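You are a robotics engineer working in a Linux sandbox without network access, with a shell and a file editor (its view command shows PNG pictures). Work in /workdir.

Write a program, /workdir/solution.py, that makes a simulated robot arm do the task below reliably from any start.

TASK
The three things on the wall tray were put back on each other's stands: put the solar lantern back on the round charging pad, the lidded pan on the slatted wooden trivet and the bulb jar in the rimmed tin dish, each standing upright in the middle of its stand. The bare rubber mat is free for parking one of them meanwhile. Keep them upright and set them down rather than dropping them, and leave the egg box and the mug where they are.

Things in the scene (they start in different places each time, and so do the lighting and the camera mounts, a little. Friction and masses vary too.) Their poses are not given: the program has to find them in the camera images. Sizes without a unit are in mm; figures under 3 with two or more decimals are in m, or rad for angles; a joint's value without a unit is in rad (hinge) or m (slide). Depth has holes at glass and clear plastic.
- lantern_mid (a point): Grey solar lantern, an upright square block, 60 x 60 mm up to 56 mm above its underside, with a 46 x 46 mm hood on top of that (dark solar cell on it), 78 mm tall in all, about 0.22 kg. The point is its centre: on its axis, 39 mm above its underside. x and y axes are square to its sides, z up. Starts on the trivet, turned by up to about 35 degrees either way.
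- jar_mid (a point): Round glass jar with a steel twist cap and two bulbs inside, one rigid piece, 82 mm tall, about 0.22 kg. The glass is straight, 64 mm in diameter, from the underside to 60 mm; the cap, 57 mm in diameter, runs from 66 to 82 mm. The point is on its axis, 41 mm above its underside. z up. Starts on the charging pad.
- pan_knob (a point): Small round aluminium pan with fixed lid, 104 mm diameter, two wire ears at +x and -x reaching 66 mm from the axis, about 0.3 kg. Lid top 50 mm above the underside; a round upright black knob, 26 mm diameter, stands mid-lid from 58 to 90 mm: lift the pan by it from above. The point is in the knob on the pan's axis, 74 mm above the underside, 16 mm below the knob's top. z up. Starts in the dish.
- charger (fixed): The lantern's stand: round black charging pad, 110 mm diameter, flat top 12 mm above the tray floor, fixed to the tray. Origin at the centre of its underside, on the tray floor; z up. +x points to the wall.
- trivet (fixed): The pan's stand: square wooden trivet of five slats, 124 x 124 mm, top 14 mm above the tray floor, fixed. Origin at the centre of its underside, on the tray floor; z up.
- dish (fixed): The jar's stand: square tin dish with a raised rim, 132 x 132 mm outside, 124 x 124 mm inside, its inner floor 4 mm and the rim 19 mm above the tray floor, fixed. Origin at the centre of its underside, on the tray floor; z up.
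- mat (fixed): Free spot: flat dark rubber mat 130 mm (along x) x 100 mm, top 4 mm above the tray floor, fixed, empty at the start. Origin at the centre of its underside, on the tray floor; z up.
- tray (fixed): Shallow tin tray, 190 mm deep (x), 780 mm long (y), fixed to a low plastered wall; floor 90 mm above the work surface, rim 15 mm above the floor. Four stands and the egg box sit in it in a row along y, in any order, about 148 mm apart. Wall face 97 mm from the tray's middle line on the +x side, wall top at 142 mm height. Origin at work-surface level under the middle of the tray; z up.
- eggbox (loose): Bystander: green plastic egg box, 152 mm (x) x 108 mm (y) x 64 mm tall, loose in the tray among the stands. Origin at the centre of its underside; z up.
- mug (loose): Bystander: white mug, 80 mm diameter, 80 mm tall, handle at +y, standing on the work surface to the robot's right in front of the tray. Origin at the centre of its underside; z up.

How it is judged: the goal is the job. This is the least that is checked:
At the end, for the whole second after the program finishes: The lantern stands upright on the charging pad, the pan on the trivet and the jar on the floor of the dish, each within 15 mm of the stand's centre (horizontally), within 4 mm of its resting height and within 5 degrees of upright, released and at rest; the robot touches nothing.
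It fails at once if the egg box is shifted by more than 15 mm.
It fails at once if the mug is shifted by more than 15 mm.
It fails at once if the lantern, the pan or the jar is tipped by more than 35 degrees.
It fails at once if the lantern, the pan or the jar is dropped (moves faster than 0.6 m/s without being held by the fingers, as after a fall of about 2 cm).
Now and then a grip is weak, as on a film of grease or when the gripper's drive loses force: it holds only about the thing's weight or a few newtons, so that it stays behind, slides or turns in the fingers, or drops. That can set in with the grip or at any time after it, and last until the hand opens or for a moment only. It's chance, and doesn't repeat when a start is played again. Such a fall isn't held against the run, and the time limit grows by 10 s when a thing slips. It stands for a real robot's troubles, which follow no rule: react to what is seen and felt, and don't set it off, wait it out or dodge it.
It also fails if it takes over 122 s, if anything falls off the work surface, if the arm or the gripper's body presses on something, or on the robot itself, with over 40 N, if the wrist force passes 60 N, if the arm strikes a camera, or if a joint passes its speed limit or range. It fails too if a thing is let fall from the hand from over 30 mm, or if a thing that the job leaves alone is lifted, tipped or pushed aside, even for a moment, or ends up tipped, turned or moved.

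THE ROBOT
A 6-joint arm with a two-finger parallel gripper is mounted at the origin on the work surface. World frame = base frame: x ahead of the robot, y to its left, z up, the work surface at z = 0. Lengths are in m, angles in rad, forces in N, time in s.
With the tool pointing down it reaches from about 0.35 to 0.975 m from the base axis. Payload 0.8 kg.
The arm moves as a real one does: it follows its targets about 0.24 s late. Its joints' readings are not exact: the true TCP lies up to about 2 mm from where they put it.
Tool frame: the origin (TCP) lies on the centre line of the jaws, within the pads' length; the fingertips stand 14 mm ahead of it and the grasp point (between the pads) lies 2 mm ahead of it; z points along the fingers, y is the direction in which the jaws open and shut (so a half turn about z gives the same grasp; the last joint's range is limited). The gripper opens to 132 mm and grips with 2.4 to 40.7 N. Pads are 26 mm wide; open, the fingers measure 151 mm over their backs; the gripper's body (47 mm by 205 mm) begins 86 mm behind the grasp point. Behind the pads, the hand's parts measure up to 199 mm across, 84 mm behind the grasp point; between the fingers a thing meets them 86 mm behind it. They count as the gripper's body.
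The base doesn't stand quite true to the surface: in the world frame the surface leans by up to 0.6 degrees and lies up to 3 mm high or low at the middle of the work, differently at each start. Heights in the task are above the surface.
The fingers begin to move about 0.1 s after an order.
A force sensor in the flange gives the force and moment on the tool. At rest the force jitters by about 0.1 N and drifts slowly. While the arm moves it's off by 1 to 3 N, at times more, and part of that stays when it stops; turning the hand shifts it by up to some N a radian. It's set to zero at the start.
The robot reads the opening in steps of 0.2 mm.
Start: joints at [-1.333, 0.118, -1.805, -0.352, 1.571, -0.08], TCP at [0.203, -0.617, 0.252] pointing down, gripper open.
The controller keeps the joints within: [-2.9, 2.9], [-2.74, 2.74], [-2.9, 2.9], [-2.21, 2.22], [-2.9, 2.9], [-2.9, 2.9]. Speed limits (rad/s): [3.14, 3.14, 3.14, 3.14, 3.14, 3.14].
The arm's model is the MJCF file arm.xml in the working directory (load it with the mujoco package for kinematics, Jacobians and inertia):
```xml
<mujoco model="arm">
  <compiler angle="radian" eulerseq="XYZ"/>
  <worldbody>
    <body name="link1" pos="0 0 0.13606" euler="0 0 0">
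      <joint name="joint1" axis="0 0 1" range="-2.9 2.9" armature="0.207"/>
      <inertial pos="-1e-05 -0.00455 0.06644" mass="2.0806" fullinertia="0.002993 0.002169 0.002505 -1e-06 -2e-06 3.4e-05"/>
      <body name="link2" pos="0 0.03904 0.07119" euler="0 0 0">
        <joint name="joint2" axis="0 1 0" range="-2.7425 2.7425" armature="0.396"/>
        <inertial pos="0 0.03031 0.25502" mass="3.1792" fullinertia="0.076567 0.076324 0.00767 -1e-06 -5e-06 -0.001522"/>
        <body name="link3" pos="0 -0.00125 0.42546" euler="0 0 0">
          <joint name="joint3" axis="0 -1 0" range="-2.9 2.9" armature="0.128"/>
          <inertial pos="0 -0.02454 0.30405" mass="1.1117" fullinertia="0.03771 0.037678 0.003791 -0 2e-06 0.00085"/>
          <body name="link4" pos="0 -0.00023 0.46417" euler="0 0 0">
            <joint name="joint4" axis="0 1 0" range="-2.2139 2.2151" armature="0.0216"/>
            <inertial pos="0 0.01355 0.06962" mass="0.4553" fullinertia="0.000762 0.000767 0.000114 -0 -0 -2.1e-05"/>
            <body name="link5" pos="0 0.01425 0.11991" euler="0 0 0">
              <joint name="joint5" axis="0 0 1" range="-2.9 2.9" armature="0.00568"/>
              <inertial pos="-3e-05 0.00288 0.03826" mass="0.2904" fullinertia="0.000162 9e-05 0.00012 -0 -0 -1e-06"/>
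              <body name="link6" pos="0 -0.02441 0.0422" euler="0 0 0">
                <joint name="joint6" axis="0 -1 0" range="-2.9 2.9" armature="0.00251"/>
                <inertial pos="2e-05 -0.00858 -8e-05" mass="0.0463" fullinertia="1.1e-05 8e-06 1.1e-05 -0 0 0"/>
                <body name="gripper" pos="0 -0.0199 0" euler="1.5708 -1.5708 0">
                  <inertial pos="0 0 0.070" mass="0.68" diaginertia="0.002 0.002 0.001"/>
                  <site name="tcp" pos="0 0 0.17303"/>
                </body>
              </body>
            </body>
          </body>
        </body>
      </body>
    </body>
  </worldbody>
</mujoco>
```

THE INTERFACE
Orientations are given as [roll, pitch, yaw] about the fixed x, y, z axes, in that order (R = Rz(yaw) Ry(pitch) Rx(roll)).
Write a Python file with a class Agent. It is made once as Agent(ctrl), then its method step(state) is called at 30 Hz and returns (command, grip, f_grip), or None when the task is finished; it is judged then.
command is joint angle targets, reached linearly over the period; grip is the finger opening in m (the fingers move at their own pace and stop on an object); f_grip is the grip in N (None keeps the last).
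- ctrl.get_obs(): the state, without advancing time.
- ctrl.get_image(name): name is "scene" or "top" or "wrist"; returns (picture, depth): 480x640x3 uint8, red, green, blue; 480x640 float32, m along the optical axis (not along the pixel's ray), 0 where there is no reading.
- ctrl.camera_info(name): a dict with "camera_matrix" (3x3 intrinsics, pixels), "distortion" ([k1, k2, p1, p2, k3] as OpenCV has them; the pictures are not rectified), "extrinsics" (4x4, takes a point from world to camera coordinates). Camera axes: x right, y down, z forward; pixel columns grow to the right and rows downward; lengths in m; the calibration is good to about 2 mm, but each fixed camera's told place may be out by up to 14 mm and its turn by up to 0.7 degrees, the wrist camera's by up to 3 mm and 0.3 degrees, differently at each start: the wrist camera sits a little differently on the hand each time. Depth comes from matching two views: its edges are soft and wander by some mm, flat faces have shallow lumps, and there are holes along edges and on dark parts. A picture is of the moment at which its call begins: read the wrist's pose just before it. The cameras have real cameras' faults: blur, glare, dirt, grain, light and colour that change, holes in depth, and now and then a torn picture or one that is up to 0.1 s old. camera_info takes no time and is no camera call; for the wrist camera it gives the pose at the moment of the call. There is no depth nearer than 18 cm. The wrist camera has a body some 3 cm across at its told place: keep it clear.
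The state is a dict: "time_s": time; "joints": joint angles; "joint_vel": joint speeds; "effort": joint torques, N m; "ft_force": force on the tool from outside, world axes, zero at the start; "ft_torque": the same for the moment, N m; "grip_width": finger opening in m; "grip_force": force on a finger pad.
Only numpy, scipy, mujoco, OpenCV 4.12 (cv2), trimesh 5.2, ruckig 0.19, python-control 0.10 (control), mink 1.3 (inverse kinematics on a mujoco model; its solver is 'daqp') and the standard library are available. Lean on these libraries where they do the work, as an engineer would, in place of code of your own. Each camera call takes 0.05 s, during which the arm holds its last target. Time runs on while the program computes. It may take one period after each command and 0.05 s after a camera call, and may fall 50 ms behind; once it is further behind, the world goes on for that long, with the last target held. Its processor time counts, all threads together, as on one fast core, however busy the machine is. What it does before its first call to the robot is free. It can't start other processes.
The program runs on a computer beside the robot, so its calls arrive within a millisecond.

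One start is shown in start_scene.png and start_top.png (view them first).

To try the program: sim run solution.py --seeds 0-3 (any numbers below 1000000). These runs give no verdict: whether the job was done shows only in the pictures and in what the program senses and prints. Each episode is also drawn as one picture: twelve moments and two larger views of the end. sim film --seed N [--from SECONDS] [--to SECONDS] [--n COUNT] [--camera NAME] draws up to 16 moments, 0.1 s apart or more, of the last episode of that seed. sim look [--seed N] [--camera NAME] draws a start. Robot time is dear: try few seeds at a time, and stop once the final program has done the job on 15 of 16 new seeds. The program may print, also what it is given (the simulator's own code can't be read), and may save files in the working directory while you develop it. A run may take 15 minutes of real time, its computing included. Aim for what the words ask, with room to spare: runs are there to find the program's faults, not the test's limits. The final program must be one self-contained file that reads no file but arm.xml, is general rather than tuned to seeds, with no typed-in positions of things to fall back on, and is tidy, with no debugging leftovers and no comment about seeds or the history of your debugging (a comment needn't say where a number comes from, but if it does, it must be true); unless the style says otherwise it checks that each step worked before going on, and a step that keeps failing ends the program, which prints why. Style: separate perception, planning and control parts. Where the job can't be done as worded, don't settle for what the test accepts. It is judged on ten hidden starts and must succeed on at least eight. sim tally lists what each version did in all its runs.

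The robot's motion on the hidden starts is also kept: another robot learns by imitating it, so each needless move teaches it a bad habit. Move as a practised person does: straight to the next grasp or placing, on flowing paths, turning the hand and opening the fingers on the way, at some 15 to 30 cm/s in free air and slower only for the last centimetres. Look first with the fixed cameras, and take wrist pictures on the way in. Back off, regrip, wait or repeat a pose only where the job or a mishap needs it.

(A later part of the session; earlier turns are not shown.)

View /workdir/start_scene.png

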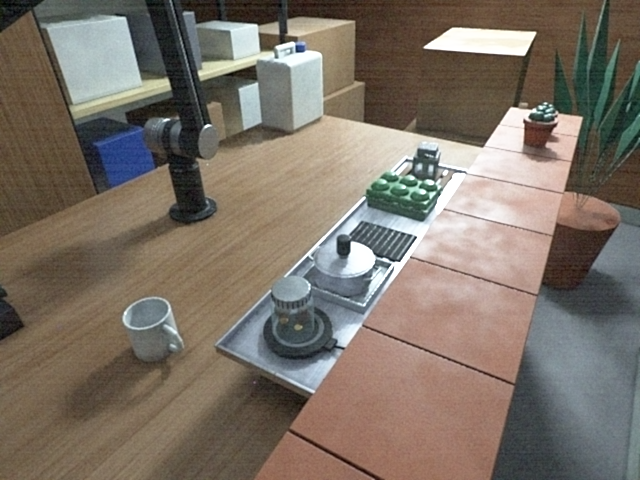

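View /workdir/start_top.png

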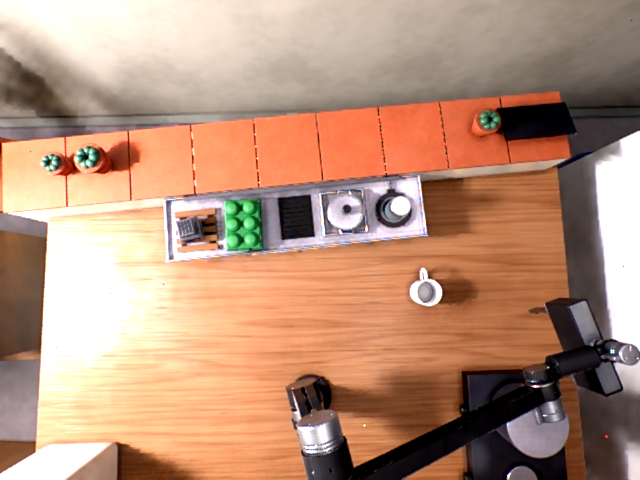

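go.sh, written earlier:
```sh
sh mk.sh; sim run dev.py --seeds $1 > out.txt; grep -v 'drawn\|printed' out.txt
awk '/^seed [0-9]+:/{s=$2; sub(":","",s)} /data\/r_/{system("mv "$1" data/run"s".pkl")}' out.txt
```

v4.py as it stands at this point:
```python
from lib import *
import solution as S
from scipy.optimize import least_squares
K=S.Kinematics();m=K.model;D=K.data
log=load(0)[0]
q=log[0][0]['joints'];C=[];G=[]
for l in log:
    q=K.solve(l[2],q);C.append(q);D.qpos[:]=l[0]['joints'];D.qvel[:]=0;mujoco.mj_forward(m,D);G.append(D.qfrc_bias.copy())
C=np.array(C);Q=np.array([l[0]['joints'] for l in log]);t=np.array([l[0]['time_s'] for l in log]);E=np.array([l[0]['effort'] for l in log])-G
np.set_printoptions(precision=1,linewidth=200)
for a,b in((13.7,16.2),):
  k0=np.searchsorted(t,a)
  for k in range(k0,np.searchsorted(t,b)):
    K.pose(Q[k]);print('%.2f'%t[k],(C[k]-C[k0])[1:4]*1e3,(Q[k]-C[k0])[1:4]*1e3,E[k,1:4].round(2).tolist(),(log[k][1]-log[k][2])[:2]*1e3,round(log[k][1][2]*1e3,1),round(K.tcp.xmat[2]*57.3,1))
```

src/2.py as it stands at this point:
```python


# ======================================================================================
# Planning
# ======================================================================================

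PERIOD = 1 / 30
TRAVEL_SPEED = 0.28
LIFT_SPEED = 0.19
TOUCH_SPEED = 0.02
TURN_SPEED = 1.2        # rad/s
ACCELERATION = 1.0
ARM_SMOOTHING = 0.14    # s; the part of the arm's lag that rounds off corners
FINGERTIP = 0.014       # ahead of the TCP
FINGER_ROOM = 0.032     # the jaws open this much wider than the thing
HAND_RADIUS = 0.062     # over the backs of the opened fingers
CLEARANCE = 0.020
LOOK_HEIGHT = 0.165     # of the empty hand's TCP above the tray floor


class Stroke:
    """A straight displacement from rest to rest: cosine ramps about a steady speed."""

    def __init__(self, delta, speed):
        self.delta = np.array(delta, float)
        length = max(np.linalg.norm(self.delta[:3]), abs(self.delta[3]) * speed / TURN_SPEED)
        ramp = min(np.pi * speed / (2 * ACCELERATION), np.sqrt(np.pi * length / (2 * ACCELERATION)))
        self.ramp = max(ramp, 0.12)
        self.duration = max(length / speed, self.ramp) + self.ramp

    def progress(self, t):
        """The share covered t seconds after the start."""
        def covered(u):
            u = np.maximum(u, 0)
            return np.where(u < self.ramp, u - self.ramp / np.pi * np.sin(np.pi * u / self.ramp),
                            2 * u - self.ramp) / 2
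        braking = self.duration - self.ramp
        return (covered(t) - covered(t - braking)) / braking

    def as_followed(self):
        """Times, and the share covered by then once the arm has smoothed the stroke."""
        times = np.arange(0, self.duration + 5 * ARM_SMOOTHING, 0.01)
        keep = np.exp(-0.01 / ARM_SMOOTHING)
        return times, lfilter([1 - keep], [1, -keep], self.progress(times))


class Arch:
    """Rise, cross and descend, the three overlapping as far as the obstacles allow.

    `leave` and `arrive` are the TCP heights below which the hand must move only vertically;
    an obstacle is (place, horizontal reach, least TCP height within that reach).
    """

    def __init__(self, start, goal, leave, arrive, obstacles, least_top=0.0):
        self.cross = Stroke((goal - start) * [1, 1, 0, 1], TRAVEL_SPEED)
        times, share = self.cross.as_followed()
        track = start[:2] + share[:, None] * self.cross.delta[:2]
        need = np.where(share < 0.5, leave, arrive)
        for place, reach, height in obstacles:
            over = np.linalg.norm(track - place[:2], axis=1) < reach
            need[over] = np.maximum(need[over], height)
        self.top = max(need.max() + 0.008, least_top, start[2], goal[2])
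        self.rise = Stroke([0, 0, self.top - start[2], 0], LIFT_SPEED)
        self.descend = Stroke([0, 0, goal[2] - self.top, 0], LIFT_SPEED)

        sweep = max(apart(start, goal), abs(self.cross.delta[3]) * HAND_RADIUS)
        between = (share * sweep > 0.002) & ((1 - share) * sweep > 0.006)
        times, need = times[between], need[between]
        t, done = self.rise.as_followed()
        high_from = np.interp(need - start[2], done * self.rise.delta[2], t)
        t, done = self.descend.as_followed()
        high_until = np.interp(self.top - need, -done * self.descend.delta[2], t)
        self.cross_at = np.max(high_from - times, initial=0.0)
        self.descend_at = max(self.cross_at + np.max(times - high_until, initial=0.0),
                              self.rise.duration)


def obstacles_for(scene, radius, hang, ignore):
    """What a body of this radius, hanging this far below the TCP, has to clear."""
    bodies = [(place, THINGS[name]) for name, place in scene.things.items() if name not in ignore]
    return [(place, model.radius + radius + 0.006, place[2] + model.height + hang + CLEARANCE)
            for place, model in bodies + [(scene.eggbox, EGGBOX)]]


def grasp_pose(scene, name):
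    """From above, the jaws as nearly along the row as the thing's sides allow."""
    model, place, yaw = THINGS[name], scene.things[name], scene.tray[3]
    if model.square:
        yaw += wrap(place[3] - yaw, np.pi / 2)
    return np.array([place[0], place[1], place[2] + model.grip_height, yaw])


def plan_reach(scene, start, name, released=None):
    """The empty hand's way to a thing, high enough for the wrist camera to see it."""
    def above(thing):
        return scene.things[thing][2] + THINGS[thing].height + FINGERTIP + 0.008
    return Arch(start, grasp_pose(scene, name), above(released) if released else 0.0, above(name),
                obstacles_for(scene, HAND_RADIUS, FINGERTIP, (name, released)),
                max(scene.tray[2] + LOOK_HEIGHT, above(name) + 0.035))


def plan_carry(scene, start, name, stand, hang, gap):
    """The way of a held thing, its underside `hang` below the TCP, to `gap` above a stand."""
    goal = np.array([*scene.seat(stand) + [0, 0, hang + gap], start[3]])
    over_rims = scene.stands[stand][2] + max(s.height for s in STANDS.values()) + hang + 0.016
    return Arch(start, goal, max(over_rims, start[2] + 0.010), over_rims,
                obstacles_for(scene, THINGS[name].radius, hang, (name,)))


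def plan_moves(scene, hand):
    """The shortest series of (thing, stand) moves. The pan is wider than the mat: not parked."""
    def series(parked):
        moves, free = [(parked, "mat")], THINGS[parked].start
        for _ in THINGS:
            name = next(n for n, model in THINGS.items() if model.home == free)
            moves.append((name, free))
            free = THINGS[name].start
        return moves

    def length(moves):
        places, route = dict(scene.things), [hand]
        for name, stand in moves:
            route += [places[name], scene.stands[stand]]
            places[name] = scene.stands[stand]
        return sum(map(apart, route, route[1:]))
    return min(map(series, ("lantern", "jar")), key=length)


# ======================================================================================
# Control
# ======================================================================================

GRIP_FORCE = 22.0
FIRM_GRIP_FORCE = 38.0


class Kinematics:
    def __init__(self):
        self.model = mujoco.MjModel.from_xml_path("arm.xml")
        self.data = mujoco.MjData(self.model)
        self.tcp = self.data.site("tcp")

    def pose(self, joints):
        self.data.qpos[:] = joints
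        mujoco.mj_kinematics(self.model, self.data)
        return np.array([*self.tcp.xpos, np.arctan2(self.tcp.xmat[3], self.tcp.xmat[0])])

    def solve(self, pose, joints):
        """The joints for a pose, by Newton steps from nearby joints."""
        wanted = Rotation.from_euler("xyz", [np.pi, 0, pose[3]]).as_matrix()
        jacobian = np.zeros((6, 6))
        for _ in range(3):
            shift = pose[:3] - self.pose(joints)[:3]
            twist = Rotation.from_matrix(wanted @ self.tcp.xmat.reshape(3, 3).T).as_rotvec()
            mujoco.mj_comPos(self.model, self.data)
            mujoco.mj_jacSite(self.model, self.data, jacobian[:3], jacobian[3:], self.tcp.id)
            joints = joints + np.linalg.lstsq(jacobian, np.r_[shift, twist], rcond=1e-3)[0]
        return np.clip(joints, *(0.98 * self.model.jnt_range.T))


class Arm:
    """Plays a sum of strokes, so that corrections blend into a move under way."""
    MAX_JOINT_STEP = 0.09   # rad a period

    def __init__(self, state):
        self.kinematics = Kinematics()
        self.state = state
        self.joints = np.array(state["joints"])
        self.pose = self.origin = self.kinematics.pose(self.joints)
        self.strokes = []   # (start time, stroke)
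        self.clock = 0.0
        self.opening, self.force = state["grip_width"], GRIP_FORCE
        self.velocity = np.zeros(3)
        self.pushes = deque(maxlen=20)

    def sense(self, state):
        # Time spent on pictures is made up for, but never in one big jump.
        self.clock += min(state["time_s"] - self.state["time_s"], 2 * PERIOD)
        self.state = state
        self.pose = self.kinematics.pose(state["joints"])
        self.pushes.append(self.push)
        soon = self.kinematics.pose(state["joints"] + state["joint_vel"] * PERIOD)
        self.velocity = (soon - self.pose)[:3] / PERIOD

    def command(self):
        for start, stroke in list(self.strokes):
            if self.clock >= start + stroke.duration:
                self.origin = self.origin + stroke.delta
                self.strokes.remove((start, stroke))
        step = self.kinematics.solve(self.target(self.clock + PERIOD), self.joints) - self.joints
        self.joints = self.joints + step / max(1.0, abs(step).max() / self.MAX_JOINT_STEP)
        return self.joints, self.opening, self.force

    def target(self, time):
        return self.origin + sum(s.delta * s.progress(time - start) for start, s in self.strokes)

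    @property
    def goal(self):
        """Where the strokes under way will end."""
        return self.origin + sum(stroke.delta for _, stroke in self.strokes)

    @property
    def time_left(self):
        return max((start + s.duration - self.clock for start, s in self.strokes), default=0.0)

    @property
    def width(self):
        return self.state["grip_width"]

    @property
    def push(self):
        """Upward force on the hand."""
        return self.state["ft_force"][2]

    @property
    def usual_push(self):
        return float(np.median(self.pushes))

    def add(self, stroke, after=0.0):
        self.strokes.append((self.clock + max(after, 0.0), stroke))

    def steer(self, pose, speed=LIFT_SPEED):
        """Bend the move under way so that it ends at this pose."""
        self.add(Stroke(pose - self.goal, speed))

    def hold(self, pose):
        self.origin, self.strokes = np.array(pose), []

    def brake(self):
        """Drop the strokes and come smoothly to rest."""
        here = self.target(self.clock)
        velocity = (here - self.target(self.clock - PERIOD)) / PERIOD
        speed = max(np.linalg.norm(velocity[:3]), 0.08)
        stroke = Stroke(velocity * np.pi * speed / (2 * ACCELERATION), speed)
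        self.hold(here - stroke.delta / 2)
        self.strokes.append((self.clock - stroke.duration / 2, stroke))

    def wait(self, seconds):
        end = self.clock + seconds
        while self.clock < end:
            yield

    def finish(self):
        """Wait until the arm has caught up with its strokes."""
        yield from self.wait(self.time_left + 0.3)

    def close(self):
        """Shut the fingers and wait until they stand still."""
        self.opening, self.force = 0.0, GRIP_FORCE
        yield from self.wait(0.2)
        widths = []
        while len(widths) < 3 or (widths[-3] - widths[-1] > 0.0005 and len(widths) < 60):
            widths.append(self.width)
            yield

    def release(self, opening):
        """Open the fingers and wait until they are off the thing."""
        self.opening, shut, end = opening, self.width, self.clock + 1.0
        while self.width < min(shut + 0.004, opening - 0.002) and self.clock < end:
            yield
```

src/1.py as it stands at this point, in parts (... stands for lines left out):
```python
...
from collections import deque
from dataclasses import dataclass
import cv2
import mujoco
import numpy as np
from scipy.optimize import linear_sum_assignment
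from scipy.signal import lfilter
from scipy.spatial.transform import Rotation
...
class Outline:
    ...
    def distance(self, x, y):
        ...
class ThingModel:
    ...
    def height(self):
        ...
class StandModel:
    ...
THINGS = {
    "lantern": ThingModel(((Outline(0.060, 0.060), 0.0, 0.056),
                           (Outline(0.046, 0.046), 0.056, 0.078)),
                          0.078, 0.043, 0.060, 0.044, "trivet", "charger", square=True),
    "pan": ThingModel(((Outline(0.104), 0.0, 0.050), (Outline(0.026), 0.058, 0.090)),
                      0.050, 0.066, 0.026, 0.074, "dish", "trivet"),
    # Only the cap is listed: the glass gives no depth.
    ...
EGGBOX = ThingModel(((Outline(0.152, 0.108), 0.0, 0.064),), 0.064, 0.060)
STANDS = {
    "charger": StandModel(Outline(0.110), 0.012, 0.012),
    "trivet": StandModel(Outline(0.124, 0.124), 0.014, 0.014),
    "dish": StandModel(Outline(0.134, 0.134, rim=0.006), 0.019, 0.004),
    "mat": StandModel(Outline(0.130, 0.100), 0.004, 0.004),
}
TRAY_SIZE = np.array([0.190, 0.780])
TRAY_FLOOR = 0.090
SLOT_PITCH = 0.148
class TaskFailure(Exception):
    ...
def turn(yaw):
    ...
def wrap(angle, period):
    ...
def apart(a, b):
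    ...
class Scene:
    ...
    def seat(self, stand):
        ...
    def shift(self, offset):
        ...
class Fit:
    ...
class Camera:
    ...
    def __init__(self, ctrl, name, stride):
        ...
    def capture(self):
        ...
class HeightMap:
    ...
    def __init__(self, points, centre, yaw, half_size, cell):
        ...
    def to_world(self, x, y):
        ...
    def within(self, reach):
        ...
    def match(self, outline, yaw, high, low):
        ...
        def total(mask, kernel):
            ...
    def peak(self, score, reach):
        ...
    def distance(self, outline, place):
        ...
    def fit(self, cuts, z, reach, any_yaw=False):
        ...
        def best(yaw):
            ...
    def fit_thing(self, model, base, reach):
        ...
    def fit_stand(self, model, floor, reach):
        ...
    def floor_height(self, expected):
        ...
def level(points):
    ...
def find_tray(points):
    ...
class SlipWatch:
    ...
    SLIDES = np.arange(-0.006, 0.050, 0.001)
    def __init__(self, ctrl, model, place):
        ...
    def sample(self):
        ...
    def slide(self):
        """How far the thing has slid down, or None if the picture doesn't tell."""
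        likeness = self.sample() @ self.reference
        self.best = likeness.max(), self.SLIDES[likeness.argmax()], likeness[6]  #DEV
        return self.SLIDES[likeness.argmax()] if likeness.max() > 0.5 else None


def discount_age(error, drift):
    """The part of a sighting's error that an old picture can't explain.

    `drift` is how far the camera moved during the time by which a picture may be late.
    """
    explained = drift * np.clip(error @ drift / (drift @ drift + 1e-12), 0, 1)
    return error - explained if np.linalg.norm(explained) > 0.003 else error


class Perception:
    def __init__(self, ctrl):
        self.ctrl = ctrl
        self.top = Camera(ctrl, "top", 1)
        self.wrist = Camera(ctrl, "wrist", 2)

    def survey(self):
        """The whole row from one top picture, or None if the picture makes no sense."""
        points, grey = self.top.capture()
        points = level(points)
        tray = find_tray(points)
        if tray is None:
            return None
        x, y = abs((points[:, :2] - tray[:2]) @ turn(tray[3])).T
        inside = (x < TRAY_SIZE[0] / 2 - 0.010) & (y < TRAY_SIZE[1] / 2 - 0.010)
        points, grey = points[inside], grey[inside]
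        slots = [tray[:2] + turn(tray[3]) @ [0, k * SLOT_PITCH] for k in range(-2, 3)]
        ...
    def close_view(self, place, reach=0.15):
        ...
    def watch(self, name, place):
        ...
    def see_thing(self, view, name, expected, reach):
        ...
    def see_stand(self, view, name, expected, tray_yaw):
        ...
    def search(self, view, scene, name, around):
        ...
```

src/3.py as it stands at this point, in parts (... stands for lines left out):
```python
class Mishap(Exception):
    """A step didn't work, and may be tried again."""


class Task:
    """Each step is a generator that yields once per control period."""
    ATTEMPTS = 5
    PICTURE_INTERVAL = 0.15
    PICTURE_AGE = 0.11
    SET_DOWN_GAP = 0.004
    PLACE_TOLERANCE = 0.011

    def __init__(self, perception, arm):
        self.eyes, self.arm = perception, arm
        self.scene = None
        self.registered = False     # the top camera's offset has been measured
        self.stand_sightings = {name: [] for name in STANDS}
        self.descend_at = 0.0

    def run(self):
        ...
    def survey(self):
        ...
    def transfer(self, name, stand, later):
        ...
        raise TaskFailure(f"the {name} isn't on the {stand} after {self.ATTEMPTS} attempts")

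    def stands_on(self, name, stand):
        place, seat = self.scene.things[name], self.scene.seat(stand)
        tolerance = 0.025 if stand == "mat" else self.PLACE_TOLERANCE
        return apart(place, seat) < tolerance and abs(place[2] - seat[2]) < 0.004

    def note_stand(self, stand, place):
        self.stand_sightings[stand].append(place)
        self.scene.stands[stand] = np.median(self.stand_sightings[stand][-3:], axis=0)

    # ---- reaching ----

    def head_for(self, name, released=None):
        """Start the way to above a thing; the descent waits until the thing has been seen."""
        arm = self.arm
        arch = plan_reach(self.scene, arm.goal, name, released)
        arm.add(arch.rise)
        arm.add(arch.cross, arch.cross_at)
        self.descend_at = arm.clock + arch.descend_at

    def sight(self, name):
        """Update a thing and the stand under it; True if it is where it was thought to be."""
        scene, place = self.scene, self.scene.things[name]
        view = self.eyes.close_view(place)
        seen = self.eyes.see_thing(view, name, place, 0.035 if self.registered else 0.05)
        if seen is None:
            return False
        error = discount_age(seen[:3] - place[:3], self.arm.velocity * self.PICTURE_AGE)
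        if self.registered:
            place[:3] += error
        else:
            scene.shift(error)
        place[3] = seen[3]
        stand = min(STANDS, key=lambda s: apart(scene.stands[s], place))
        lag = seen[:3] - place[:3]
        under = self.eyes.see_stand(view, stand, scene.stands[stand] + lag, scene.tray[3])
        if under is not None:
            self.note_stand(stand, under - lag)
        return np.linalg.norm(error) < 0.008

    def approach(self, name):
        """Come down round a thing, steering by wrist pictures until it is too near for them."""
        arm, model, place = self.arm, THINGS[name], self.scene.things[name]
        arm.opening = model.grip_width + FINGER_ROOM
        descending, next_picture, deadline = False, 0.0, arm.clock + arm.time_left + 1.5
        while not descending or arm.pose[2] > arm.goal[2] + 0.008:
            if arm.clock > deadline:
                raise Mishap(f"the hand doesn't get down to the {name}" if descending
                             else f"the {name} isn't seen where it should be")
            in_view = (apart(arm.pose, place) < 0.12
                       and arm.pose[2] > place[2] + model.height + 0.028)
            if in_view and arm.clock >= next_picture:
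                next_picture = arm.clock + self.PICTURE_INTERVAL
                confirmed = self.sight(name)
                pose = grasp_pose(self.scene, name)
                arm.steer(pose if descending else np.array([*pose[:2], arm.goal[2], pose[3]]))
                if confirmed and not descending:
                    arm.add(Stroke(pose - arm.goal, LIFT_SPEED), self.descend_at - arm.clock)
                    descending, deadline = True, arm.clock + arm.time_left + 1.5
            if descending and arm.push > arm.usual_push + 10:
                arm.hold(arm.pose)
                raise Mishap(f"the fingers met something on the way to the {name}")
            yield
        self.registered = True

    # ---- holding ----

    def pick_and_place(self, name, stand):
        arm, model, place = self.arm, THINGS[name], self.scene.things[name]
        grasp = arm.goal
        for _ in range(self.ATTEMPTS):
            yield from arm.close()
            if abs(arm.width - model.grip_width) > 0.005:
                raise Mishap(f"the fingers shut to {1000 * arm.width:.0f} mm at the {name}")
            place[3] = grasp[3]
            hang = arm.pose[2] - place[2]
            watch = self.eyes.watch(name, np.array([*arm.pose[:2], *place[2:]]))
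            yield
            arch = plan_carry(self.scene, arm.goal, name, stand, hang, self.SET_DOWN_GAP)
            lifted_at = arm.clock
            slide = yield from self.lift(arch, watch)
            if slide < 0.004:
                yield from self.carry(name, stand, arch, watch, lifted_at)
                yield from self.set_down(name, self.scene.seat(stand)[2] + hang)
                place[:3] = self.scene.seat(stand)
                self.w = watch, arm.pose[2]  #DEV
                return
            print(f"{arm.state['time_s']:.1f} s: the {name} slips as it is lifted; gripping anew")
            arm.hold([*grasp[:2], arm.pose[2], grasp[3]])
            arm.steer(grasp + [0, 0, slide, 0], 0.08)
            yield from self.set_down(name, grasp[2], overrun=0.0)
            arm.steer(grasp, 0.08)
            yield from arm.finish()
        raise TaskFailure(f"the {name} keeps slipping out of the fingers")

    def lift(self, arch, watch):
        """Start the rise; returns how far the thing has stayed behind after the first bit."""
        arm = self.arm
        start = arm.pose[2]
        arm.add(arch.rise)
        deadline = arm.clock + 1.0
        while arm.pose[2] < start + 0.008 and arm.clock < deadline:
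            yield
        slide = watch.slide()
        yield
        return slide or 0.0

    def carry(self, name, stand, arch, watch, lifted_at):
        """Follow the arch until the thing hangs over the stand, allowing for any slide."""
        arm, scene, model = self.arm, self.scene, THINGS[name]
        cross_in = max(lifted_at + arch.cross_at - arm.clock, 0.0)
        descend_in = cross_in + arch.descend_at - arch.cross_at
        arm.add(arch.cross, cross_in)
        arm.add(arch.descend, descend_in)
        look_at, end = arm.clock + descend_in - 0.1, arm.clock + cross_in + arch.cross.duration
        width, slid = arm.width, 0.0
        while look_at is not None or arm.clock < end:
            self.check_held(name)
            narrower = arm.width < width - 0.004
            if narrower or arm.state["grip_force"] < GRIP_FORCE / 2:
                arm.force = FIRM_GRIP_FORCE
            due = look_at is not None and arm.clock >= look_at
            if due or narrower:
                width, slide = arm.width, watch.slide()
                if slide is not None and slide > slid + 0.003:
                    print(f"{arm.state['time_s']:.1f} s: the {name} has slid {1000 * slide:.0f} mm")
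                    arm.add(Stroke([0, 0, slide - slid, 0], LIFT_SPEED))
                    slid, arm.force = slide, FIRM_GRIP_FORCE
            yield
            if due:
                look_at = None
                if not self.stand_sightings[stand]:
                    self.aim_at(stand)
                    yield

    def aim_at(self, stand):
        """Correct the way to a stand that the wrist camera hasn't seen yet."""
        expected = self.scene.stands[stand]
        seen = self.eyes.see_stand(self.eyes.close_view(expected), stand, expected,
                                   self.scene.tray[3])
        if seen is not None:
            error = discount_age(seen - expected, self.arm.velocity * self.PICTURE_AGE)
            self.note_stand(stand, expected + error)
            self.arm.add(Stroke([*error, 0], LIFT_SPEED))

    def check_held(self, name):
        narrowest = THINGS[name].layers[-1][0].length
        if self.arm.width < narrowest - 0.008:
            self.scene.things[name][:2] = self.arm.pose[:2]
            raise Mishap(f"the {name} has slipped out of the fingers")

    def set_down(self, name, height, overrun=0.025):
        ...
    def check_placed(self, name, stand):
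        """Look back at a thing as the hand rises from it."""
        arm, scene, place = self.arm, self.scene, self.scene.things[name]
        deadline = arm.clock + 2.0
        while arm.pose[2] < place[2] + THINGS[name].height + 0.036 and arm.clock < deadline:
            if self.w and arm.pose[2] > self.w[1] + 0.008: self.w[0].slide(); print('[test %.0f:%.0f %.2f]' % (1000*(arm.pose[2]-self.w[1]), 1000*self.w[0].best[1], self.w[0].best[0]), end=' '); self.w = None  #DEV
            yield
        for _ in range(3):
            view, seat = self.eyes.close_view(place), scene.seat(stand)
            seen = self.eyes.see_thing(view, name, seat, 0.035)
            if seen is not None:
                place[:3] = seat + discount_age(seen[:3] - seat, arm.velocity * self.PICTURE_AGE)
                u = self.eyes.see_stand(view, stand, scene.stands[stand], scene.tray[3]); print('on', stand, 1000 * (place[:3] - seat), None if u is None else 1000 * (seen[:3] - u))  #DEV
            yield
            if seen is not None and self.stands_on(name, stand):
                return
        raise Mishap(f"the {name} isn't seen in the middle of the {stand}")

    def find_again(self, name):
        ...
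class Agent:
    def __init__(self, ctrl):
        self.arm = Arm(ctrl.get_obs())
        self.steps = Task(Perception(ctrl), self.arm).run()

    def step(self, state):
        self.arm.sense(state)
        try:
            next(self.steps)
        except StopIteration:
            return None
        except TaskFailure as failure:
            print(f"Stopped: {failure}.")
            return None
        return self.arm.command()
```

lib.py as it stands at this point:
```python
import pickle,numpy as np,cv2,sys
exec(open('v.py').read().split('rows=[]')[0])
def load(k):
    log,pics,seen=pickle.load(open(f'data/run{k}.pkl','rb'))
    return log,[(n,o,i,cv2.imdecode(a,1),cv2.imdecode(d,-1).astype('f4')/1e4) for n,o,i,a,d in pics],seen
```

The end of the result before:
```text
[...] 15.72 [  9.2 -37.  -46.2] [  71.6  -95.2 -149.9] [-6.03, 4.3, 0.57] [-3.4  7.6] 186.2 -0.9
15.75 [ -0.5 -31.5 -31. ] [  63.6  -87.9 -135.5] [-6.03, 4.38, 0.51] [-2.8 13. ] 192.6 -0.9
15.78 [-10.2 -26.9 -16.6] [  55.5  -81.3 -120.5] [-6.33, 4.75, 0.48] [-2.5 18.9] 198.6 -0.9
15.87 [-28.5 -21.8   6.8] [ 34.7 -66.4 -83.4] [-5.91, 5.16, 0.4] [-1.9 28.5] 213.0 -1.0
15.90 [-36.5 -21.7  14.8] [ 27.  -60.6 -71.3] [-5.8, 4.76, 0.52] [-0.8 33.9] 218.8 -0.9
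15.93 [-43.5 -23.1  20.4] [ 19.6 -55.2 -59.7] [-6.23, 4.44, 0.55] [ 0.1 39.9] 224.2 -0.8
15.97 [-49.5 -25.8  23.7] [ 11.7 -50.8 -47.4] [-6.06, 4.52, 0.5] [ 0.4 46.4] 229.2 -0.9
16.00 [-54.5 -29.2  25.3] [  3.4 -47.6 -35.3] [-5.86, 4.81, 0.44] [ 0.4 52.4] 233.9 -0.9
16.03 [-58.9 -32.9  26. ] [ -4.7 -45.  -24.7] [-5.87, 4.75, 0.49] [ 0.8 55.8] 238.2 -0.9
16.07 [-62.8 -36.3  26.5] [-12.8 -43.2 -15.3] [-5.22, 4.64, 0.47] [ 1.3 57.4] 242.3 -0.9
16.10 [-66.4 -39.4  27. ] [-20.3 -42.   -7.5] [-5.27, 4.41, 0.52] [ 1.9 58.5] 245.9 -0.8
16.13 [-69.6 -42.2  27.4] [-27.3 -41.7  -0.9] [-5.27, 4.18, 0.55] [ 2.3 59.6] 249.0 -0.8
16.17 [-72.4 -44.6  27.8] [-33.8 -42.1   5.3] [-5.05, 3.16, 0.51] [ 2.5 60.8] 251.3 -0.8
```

```bash
cd /workdir; cat > v5.py <<'E'
exec(open('v4.py').read().split("np.set_print")[0])
from scipy.signal import butter,filtfilt
tt=np.arange(1,t[-1],.01);hp=butter(1,.1/50,'high')
for j in range(6):
    c,q,e=(np.interp(tt,t,a[:,j]) for a in (C,Q,E))
    I=np.cumsum(c-q)*.01;A=np.c_[q,np.gradient(q,.01),e];A=filtfilt(*hp,A,axis=0);I=filtfilt(*hp,I)
    w=np.linalg.lstsq(A,I,rcond=None)[0];F=np.median(abs(e-np.mean(np.percentile(e,[15,85]))));print(j,w,'F',F.round(2),'area mrad s',(w[2]*F*1e3).round(2),'res',((A@w-I).std()*1e3).round(2))
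E
python v5.py
```

```text
0 [0.2354 0.0221 0.0011] F 1.47 area mrad s 1.59 res 1.47
1 [0.2516 0.0219 0.0002] F 5.07 area mrad s 1.25 res 1.17
2 [0.2725 0.0205 0.0004] F 3.65 area mrad s 1.49 res 1.57
3 [0.241  0.0185 0.0014] F 0.67 area mrad s 0.92 res 0.8
4 [ 0.1476 -0.0007  0.0138] F 0.08 area mrad s 1.1 res 1.42
5 [0.2436 0.0194 0.0049] F 0.07 area mrad s 0.36 res 0.95
```

```bash
cd /workdir; python - <<'E'
s=open('src/2.py').read()
s=s.replace('''    MAX_JOINT_STEP = 0.09   # rad a period
''','''    MAX_JOINT_STEP = 0.08   # rad a period
    # A joint that reverses sticks until its servo has wound up against friction. Leading its
    # target by this much (rad s), over the first bit of travel (rad), keeps the hand on course.
    WIND_UP = np.array([1.2, 1.0, 1.4, 0.6, 0.5, 0.3]) * 1e-3
    WIND_UP_TRAVEL = 0.008
''')
s=s.replace('''        self.joints = self.joints + step / max(1.0, abs(step).max() / self.MAX_JOINT_STEP)
        return self.joints, self.opening, self.force
''','''        step /= max(1.0, abs(step).max() / self.MAX_JOINT_STEP)
        self.joints = self.joints + step
        winding = (np.sign(step) - self.wound) * (1 - np.exp(-abs(step) / self.WIND_UP_TRAVEL))
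        self.wound += winding
        return self.joints + self.WIND_UP * winding / PERIOD, self.opening, self.force
''')
s=s.replace("        self.velocity = np.zeros(3)\n","        self.wound = np.zeros(6)\n")
a=s.index("        soon = self.kin");b=s.index("\n    def command");s=s[:a]+s[b:]
s=s.replace("    def add(self",'''    @property
    def grip_is_weak(self):
        return self.state["grip_force"] < 0.7 * GRIP_FORCE

    def add(self''')
open('src/2.py','w').write(s)

s=open('src/1.py').read()
a=s.index("def discount_age");b=s.index("class Perception")
s=s[:a]+'''def reconcile(sightings, expected, leeway):
    """The place that best fits some sightings, given that any picture may have been an old one.

    A sighting lists where a thing is for each age that its picture may have, freshest first.
    `expected` is the belief beforehand, good to about `leeway`.
    """
    candidates = np.vstack(sightings)
    cost = np.minimum(np.linalg.norm(candidates - expected, axis=1) / leeway, 4)
    picks = []
    for sighting in sightings:
        misfit = np.linalg.norm(candidates[:, None] - sighting, axis=2) / 0.002
        misfit[:, 1:] += 1
        cost += np.minimum(misfit.min(1), 6)
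        picks.append(sighting[misfit.argmin(1)])
    return np.median(np.array(picks)[:, cost.argmin()], axis=0)


'''+s[b:]
s=s.replace('''class Perception:
''','''class Perception:
    PICTURE_AGES = np.linspace(0, 0.11, 12)

''').replace('''        self.wrist = Camera(ctrl, "wrist", 2)
''','''        self.wrist = Camera(ctrl, "wrist", 2)
        self.track = deque(maxlen=6)    # (time, wrist camera to world)

    def follow(self, time):
        self.track.append((time, np.linalg.inv(self.ctrl.camera_info("wrist")["extrinsics"])))

    def sighting(self, place):
        """Where something just seen at `place` really is, for each age its picture may have."""
        times, poses = map(np.array, zip(*self.track))
        path = poses @ np.linalg.solve(poses[-1], [*place[:3], 1])
        return np.column_stack([np.interp(times[-1] - self.PICTURE_AGES, times, path[:, axis])
                                for axis in range(3)])
''')
open('src/1.py','w').write(s)

s=open('src/3.py').read()
s=s.replace("    PICTURE_AGE = 0.11\n","").replace("self.stand_sightings = {name: [] for name in STANDS}","self.measured = set()       # the stands that the wrist camera has seen")
a=s.index("    def note_stand");b=s.index("    # ---- reaching");s=s[:a]+s[b:]
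a=s.index("    def sight(");b=s.index("    def approach")
s=s[:a]+'''    def sight(self, name, expected, sightings, offsets):
        """Add a wrist picture to what is known of a thing and of the stand's offset from it.

        Returns whether the picture bears out where the thing was thought to be.
        """
        scene, place = self.scene, self.scene.things[name]
        view = self.eyes.close_view(place)
        seen = self.eyes.see_thing(view, name, place, 0.04 if self.registered else 0.055)
        if seen is None:
            return False
        sightings.append(self.eyes.sighting(seen))
        change = reconcile(sightings, expected, 0.005 if self.registered else 0.03) - place[:3]
        if self.registered:
            place[:3] += change
        else:
            scene.shift(change)
        place[3] = seen[3]
        stand = THINGS[name].start
        if apart(place, scene.stands[stand]) < 0.03:
            below = seen[:3] - [0, 0, STANDS[stand].seat]
            under = self.eyes.see_stand(view, stand, below, scene.tray[3])
            if under is not None:
                offsets.append(under - seen[:3])
                self.measured.add(stand)
        if offsets:
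            scene.stands[stand] = place[:3] + np.median(offsets, axis=0)
        return np.linalg.norm(change) < 0.008

'''+s[b:]
s=s.replace("self.sight(name)","self.sight(name, expected, sightings, offsets)").replace("        descending, next_picture, deadline =","        expected, sightings, offsets = place[:3].copy(), [], []\n        descending, next_picture, deadline =")
s=s.replace("if not self.stand_sightings[stand]:","if stand not in self.measured:")
s=s.replace('''            error = discount_age(seen - expected, self.arm.velocity * self.PICTURE_AGE)
            self.note_stand(stand, expected + error)
            self.arm.add(Stroke([*error, 0], LIFT_SPEED))
''','''            self.scene.stands[stand] = reconcile([self.eyes.sighting(seen)], expected, 0.005)
            self.measured.add(stand)
            self.arm.add(Stroke([*self.scene.stands[stand] - expected, 0], LIFT_SPEED))
''')
s=s.replace("seat + discount_age(seen[:3] - seat, arm.velocity * self.PICTURE_AGE)","reconcile([self.eyes.sighting(seen)], seat, 0.002)")
s=s.replace('arm.state["grip_force"] < GRIP_FORCE / 2','arm.grip_is_weak')
s=s.replace("if slide < 0.004:","if slide < 0.004 and not arm.grip_is_weak:").replace("start + 0.008 and arm.clock < deadline:","start + 0.006 and arm.clock < deadline and not arm.grip_is_weak:")
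s=s.replace('''        self.steps = Task(Perception(ctrl), self.arm).run()''','''        self.perception = Perception(ctrl)
        self.steps = Task(self.perception, self.arm).run()''').replace('''        self.arm.sense(state)
''','''        self.arm.sense(state)
        self.perception.follow(state["time_s"])
''')
open('src/3.py','w').write(s)
E
sh go.sh 5-5; python plot.py 5
```

View /workdir/pics/plot.png

```text
seed 5: ran (29.86 s, 0.34 s of it while the program computed)
  peaks (forces smoothed over 0.04 s; joint_speed as a share of its limit): {'wrist_N': 14.24, 'joint_speed': 0.27}
    lantern touch 0.8 [1.9 2.8] [test 9:20 0.74] on mat [2.3 0.7 1.1] [ 2.1 -0.1  4.3]
    pan touch 1.0 [ 2.7 -1.4] [test 10:17 0.38] on trivet [ 2.  -2.7  0.8] None
    jar touch 0.5 [ 3.3 -0.3] [test 9:-1 0.25] on dish [ 2.9 -2.9  0.6] [ 2.9 -2.9  4.6]
    lantern touch 0.3 [2.7 1.6] [test 9:26 0.78] on charger [ 3.4 -0.4  0.7] [ 1.8 -3.1 12.3]
    Done: each thing stands on its own stand.
    data/r_842578.pkl
1 run
```

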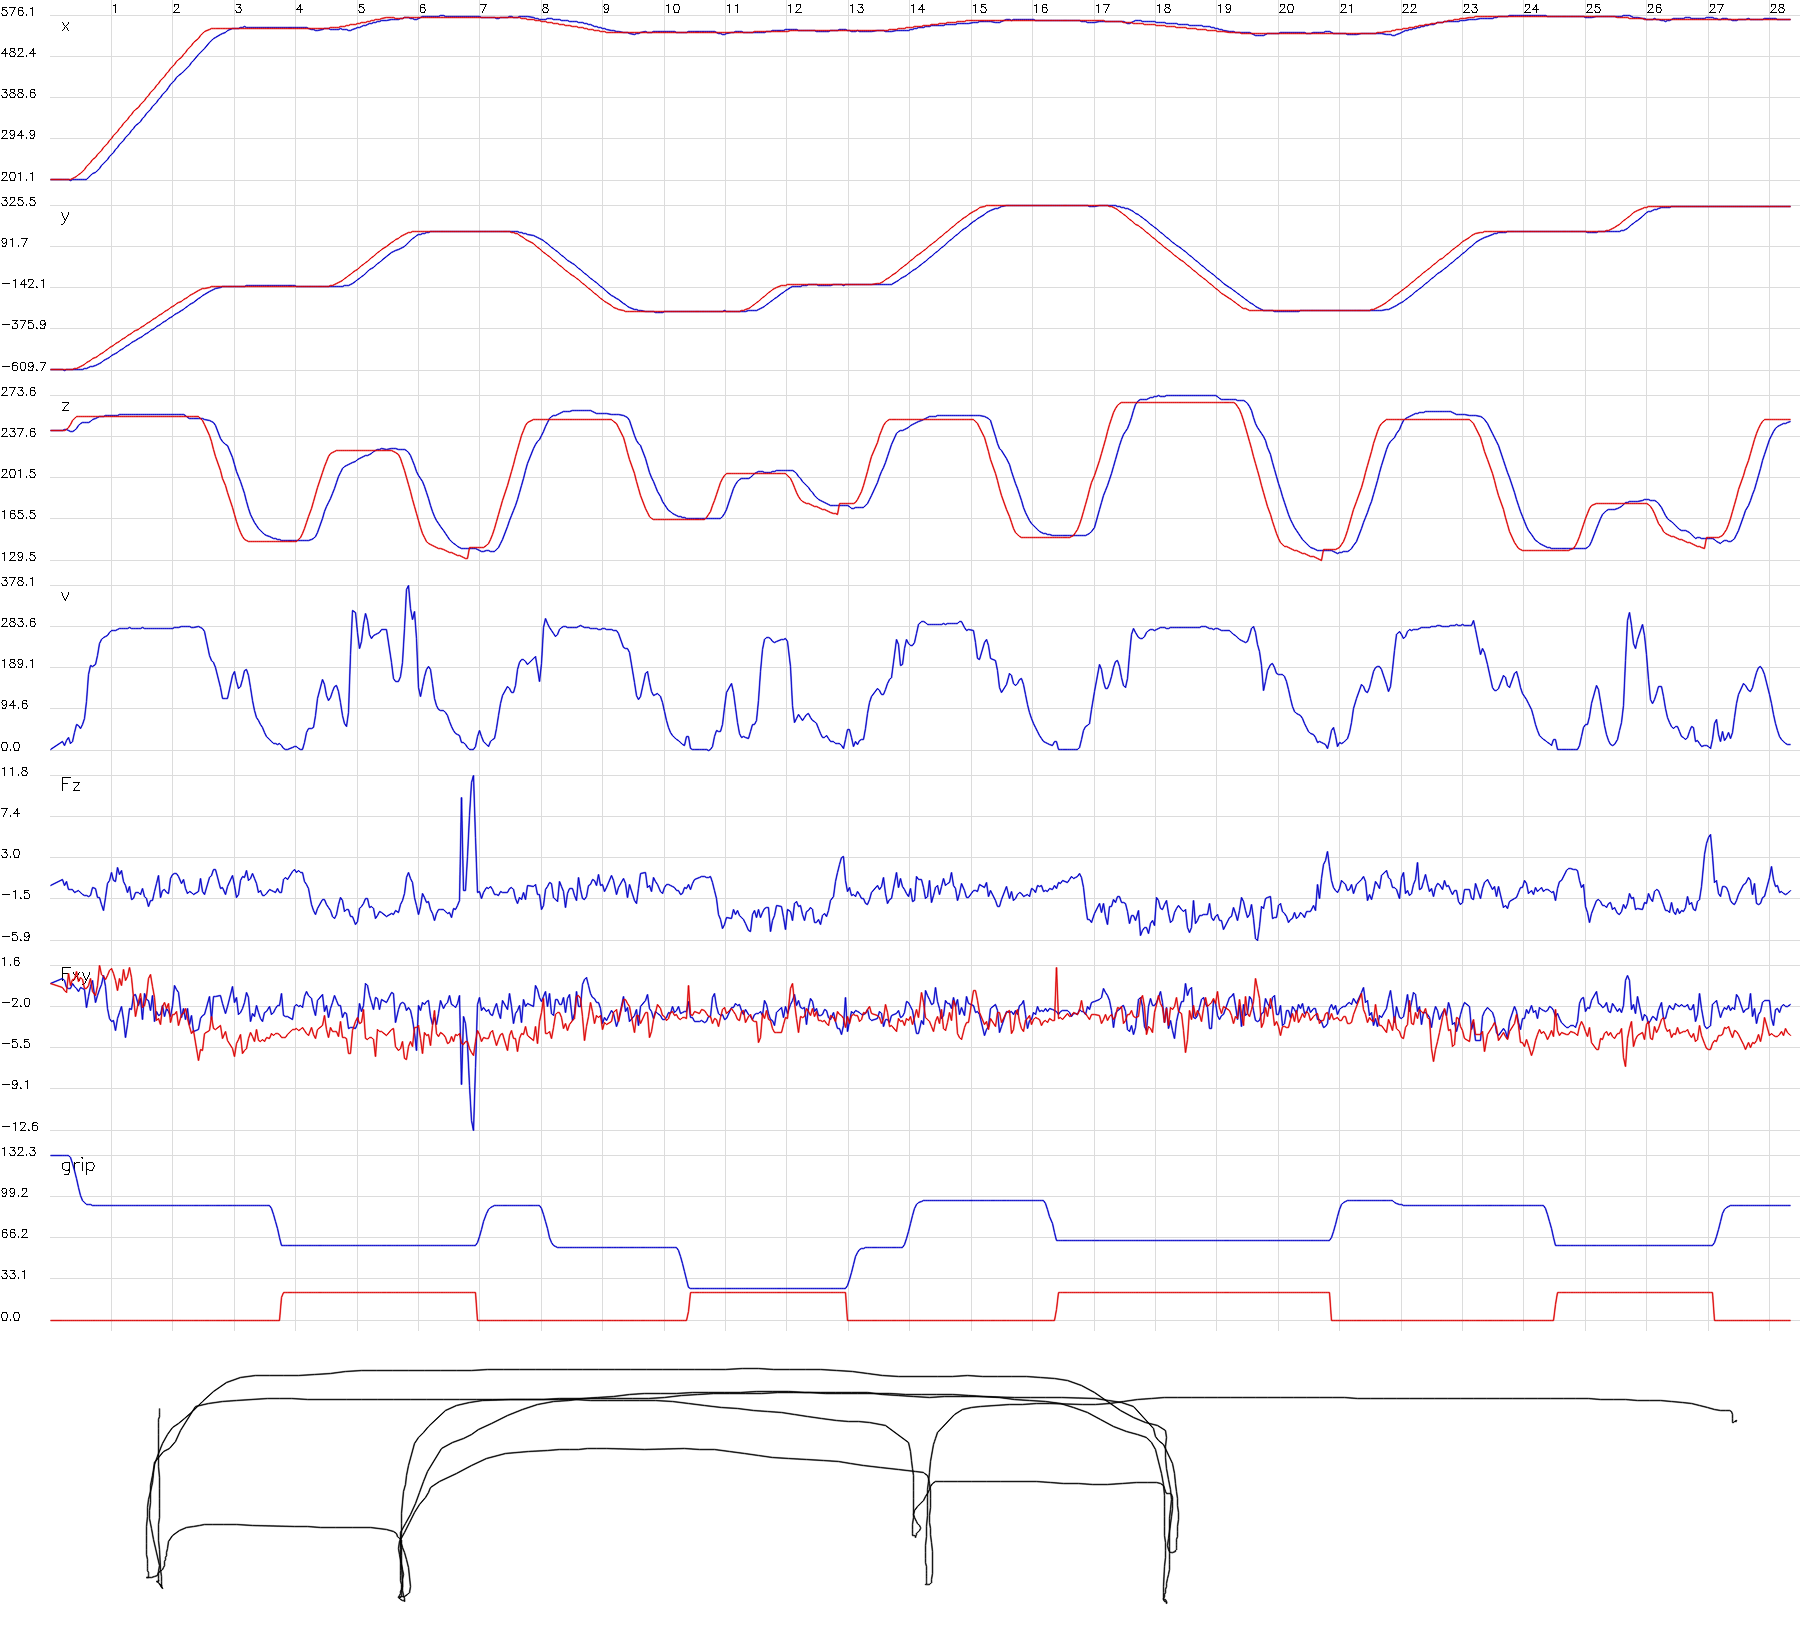

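```bash
cd /workdir; python - <<'E'
s=open('src/2.py').read()
s=s.replace("ARM_SMOOTHING = 0.14","ARM_SMOOTHING = 0.10")
s=s.replace('''    return Arch(start, goal, max(over_rims, start[2] + 0.010), over_rims,
                obstacles_for(scene, THINGS[name].radius, hang, (name,)))''','''    # The straight start leaves time to see a slip before the thing is pulled sideways.
    return Arch(start, goal, max(over_rims, start[2] + 0.038), over_rims,
                obstacles_for(scene, THINGS[name].radius, hang, (name,)), start[2] + 0.052)''')
open('src/2.py','w').write(s)
s=open('src/3.py').read()
a=s.index("            lifted_at = arm.clock");b=s.index("    def aim_at")
s=s[:a]+'''            arm.add(arch.rise)
            arm.add(arch.cross, arch.cross_at)
            arm.add(arch.descend, arch.descend_at)
            descent = arm.clock + arch.descend_at
            if (yield from self.comes_along(watch)):
                yield from self.carry(name, stand, watch, descent)
                yield from self.set_down(name, self.scene.seat(stand)[2] + hang)
                place[:3] = self.scene.seat(stand)
                return
            print(f"{arm.state['time_s']:.1f} s: the grip on the {name} is weak; gripping anew")
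            arm.hold([*grasp[:2], arm.pose[2], grasp[3]])
            arm.steer(grasp, 0.08)
            yield from self.set_down(name, grasp[2], overrun=0.0)
            arm.steer(grasp, 0.08)
            yield from arm.finish()
        raise TaskFailure(f"the {name} keeps slipping out of the fingers")

    def comes_along(self, watch):
        """Whether the gripped thing follows the first centimetre of the lift."""
        arm = self.arm
        start, deadline = arm.pose[2], arm.clock + 1.0
        while arm.pose[2] < start + 0.006 and arm.clock < deadline:
            if arm.grip_is_weak:
                return False
            yield
        for _ in range(2):
            slide = watch.slide()
            yield
            if slide is not None:
                return abs(slide) < 0.0035
        return False

    def carry(self, name, stand, watch, descent):
        """Follow the arch into its descent, which begins at that time, allowing for any slide."""
        arm = self.arm
        slide_check, stand_check = descent - 0.2, descent
        width, slid = arm.width, 0.0
        while arm.time_left > 0.2:
            self.check_held(name)
            narrower = arm.width < width - 0.004
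            if narrower or arm.grip_is_weak:
                arm.force = FIRM_GRIP_FORCE
            if narrower or arm.clock >= slide_check:
                width, slide, slide_check = arm.width, watch.slide(), np.inf
                if slide is not None and slide > slid + 0.003:
                    print(f"{arm.state['time_s']:.1f} s: the {name} has slid {1000 * slide:.0f} mm")
                    arm.add(Stroke([0, 0, slide - slid, 0], LIFT_SPEED))
                    slid, arm.force = slide, FIRM_GRIP_FORCE
            elif stand not in self.measured and arm.clock >= stand_check:
                stand_check += self.PICTURE_INTERVAL
                self.aim_at(stand)
            yield

'''+s[b:]
s=''.join(l for l in s.splitlines(True) if 'self.w ' not in l)
open('src/3.py','w').write(s)
E
cat > stats.py <<'E'
import pickle,sys,numpy as np
for k in sys.argv[1:]:
    log,_,seen=pickle.load(open(f'data/run{k}.pkl','rb'))
    d=[round(np.linalg.norm((a[1]-a[2])[:2])*1e3) for a,b in zip(log,log[2:]) if 'comes' in a[4] and 'comes' not in b[4]][::2]
    print(k,'liftoff',d,'like',[round(float(s[2][0]),2) for s in seen if s[1]=='slide'],'miss',[(round(s[0],1),s[1],np.round(s[2],2).tolist()) for s in seen if s[1]!='slide' and s[3] is None])
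E
sh go.sh 6-13; python stats.py 6 7 8 9 10 11 12 13
```

```text
seed 6: ran (25.14 s, 0.29 s of it while the program computed)
  peaks (forces smoothed over 0.04 s; joint_speed as a share of its limit): {'wrist_N': 4.65, 'joint_speed': 0.25}
    lantern touch 0.9 [ 1.8 -0.7] on mat [ 1.8 -2.8  1.1] [ 2.8 -3.1  4.5]
    pan touch 0.7 [ 2.6 -2.3] on trivet [ 3.8 -3.5  0.9] None
    jar touch 0.3 [ 3.5 -0.6] on dish [ 4.2 -3.5  0.9] [ 3.5 -3.7  4.8]
    lantern touch 0.6 [ 3.  -0.1] on charger [ 3.1 -2.3  0.8] [ 0.7 -2.5 12.5]
    Done: each thing stands on its own stand.
    data/r_855981.pkl
seed 7: ran (27.19 s, 0.29 s of it while the program computed)
  peaks (forces smoothed over 0.04 s; joint_speed as a share of its limit): {'wrist_N': 12.63, 'joint_speed': 0.18}
    jar touch 0.4 [2.1 0.7] on mat [ 1.6 -0.4  0.4] [ 0.6 -3.1  3.8]
    lantern touch 0.5 [4.  1.2] on charger [ 3.3  0.1 -0.2] [ 2.1  0.1 11.6]
    pan touch -0.9 [3.  2.9] on trivet [ 3.1  2.  -0.4] [ 2.7  2.8 14. ]
    jar touch -0.0 [2.3 2.6] on dish [ 2.4  1.3 -0.5] [0.7 1.5 3.7]
    Done: each thing stands on its own stand.
    data/r_855869.pkl
seed 8: ran (28.34 s, 0.29 s of it while the program computed)
  peaks (forces smoothed over 0.04 s; joint_speed as a share of its limit): {'wrist_N': 13.18, 'joint_speed': 0.23}
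    lantern touch 7.1 [ 3.8 -2.2] on mat [ 3.3 -2.8  1.3] [ 3.7 -2.2  4.3]
    pan touch 0.4 [ 1.5 -2.7] on trivet [ 2.2 -1.6  0.7] [ 2.  -1.4 14.5]
    16.1 s: the grip on the jar is weak; gripping anew
    jar touch 0.9 [0.  1.2] jar touch 0.1 [3.3 1.9] on dish [3.1 1.3 0.6] [3.1 1.3 4.4]
    lantern touch 0.8 [2.  2.6] on charger [2.2 2.5 0.7] [ 0.7  2.7 12.4]
    Done: each thing stands on its own stand.
    data/r_856758.pkl
seed 9: ran (26.14 s, 0.31 s of it while the program computed)
  peaks (forces smoothed over 0.04 s; joint_speed as a share of its limit): {'wrist_N': 7.94, 'joint_speed': 0.24}
    lantern touch -0.7 [2.5 3.1] on mat [3.  0.8 0.7] [2.2 1.4 4.4]
    pan touch 3.4 [3.7 0.4] on trivet [-0.5 -3.2  0.2] None
    jar touch 0.4 [4.  0.9] on dish [ 3.  -1.3  0.5] [ 3.  -1.3  4.7]
    lantern touch 0.6 [ 1.8 -1.7] on charger [ 3.4 -4.6 -1. ] [ 2.8 -6.4 12.3]
    Done: each thing stands on its own stand.
    data/r_856851.pkl
seed 10: ran (27.57 s, 0.23 s of it while the program computed)
  peaks (forces smoothed over 0.04 s; joint_speed as a share of its limit): {'wrist_N': 9.9, 'joint_speed': 0.22}
    jar touch 0.9 [2.4 0.2] on mat [2.5 1.  0.7] [ 2.3 -1.2  4.2]
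    lantern touch 0.2 [2.6 0.3] on charger [ 1.9  1.2 -0. ] [ 0.6  1.6 12. ]
    pan touch -0.1 [3.3 1. ] on trivet [ 4.   2.  -0.1] [ 3.3  2.4 14.3]
    jar touch 0.2 [ 2.8 -1.1] on dish [ 2.3 -0.6  0.2] [ 2.3 -0.6  4.2]
    Done: each thing stands on its own stand.
    data/r_861480.pkl
seed 11: ran (27.3 s, 0.28 s of it while the program computed)
  peaks (forces smoothed over 0.04 s; joint_speed as a share of its limit): {'wrist_N': 9.92, 'joint_speed': 0.19}
    jar touch 0.5 [ 3.2 -0.6] on mat [ 3.1 -3.   0.6] [ 2.1 -4.6  4.3]
    lantern touch 0.9 [ 2.4 -1. ] on charger [ 1.1 -3.   0.4] [-0.1 -3.7 12.1]
    pan touch -0.3 [ 2.9 -2.6] on trivet [ 3.1 -3.4  0.1] [ 2.2 -3.  14.4]
    20.4 s: the grip on the jar is weak; gripping anew
    jar touch 0.5 [0.3 0.2] jar touch -0.6 [ 4.5 -0.6] on dish [ 4.2 -2.6  0.2] [ 4.2 -2.6  4.3]
    Done: each thing stands on its own stand.
    data/r_861968.pkl
seed 12: ran (25.48 s, 0.32 s of it while the program computed)
  peaks (forces smoothed over 0.04 s; joint_speed as a share of its limit): {'wrist_N': 10.59, 'joint_speed': 0.31}
    jar touch -0.5 [2.2 0.2] on mat [ 1.6 -0.7 -0.5] [ 1.8 -1.4  3.8]
    lantern touch 0.3 [ 2.3 -0.7] on charger [ 3.  -1.5  0. ] [ 1.9 -3.5 12. ]
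    pan touch 0.2 [3.  0.3] on trivet [3.1 0.  0.3] None
    jar touch -0.2 [ 3.2 -3.7] on dish [ 2.8 -4.5  0.8] [ 3.  -4.5  3.6]
    Done: each thing stands on its own stand.
    data/r_862432.pkl
seed 13: ran (25.66 s, 0.29 s of it while the program computed)
  peaks (forces smoothed over 0.04 s; joint_speed as a share of its limit): {'wrist_N': 9.3, 'joint_speed': 0.48}
    lantern touch 0.4 [2.6 1.1] on mat [ 4.8 -1.7  0.4] [ 4.5 -2.1  4.1]
    pan touch -0.0 [ 3.2 -1.3] on trivet [ 2.9 -3.4  0.5] None
    jar touch 0.2 [2.4 2.1] on dish [ 2.4 -1.1  0.4] [ 2.4 -1.1  4.1]
    lantern touch 0.4 [2.4 1.2] on charger [ 4.5 -1.6  0.3] [ 3.1 -4.8 12.1]
    Done: each thing stands on its own stand.
    data/r_862211.pkl
8 run
6 liftoff [6, 6, 4, 5] like [0.97, 0.96, 0.99, 0.97, 0.96, 0.94, 0.9, 0.87] miss [(12.0, 'trivet', [0.12, 0.08])]
7 liftoff [4, 7, 5, 3] like [0.98, 0.94, 1.0, 0.99, 1.0, 0.99, 0.99, 0.97] miss []
8 liftoff [4, 6, 1, 4, 5] like [1.0, 0.99, 1.0, 0.93, 0.95, 0.92, 1.0, 0.98] miss []
9 liftoff [4, 7, 5, 5] like [0.93, 0.93, 0.99, 0.95, 0.98, 0.94, 0.99, 0.98] miss [(12.4, 'trivet', [0.11, 0.09])]
10 liftoff [6, 5, 6, 5] like [0.98, 0.9, 1.0, 0.99, 0.99, 0.93, 0.97, 0.84] miss []
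11 liftoff [4, 4, 5, 2, 5] like [0.98, 0.95, 1.0, 0.99, 0.99, 0.98, 0.99, 0.96] miss []
12 liftoff [4, 5, 5, 4] like [0.99, 0.98, 1.0, 0.99, 0.99, 0.98, 0.99, 0.96] miss [(18.2, 'trivet', [0.11, 0.09])]
13 liftoff [5, 6, 6, 5] like [1.0, 1.0, 0.99, 0.98, 0.96, 0.95, 0.99, 0.99] miss [(12.6, 'trivet', [0.12, 0.1])]
```

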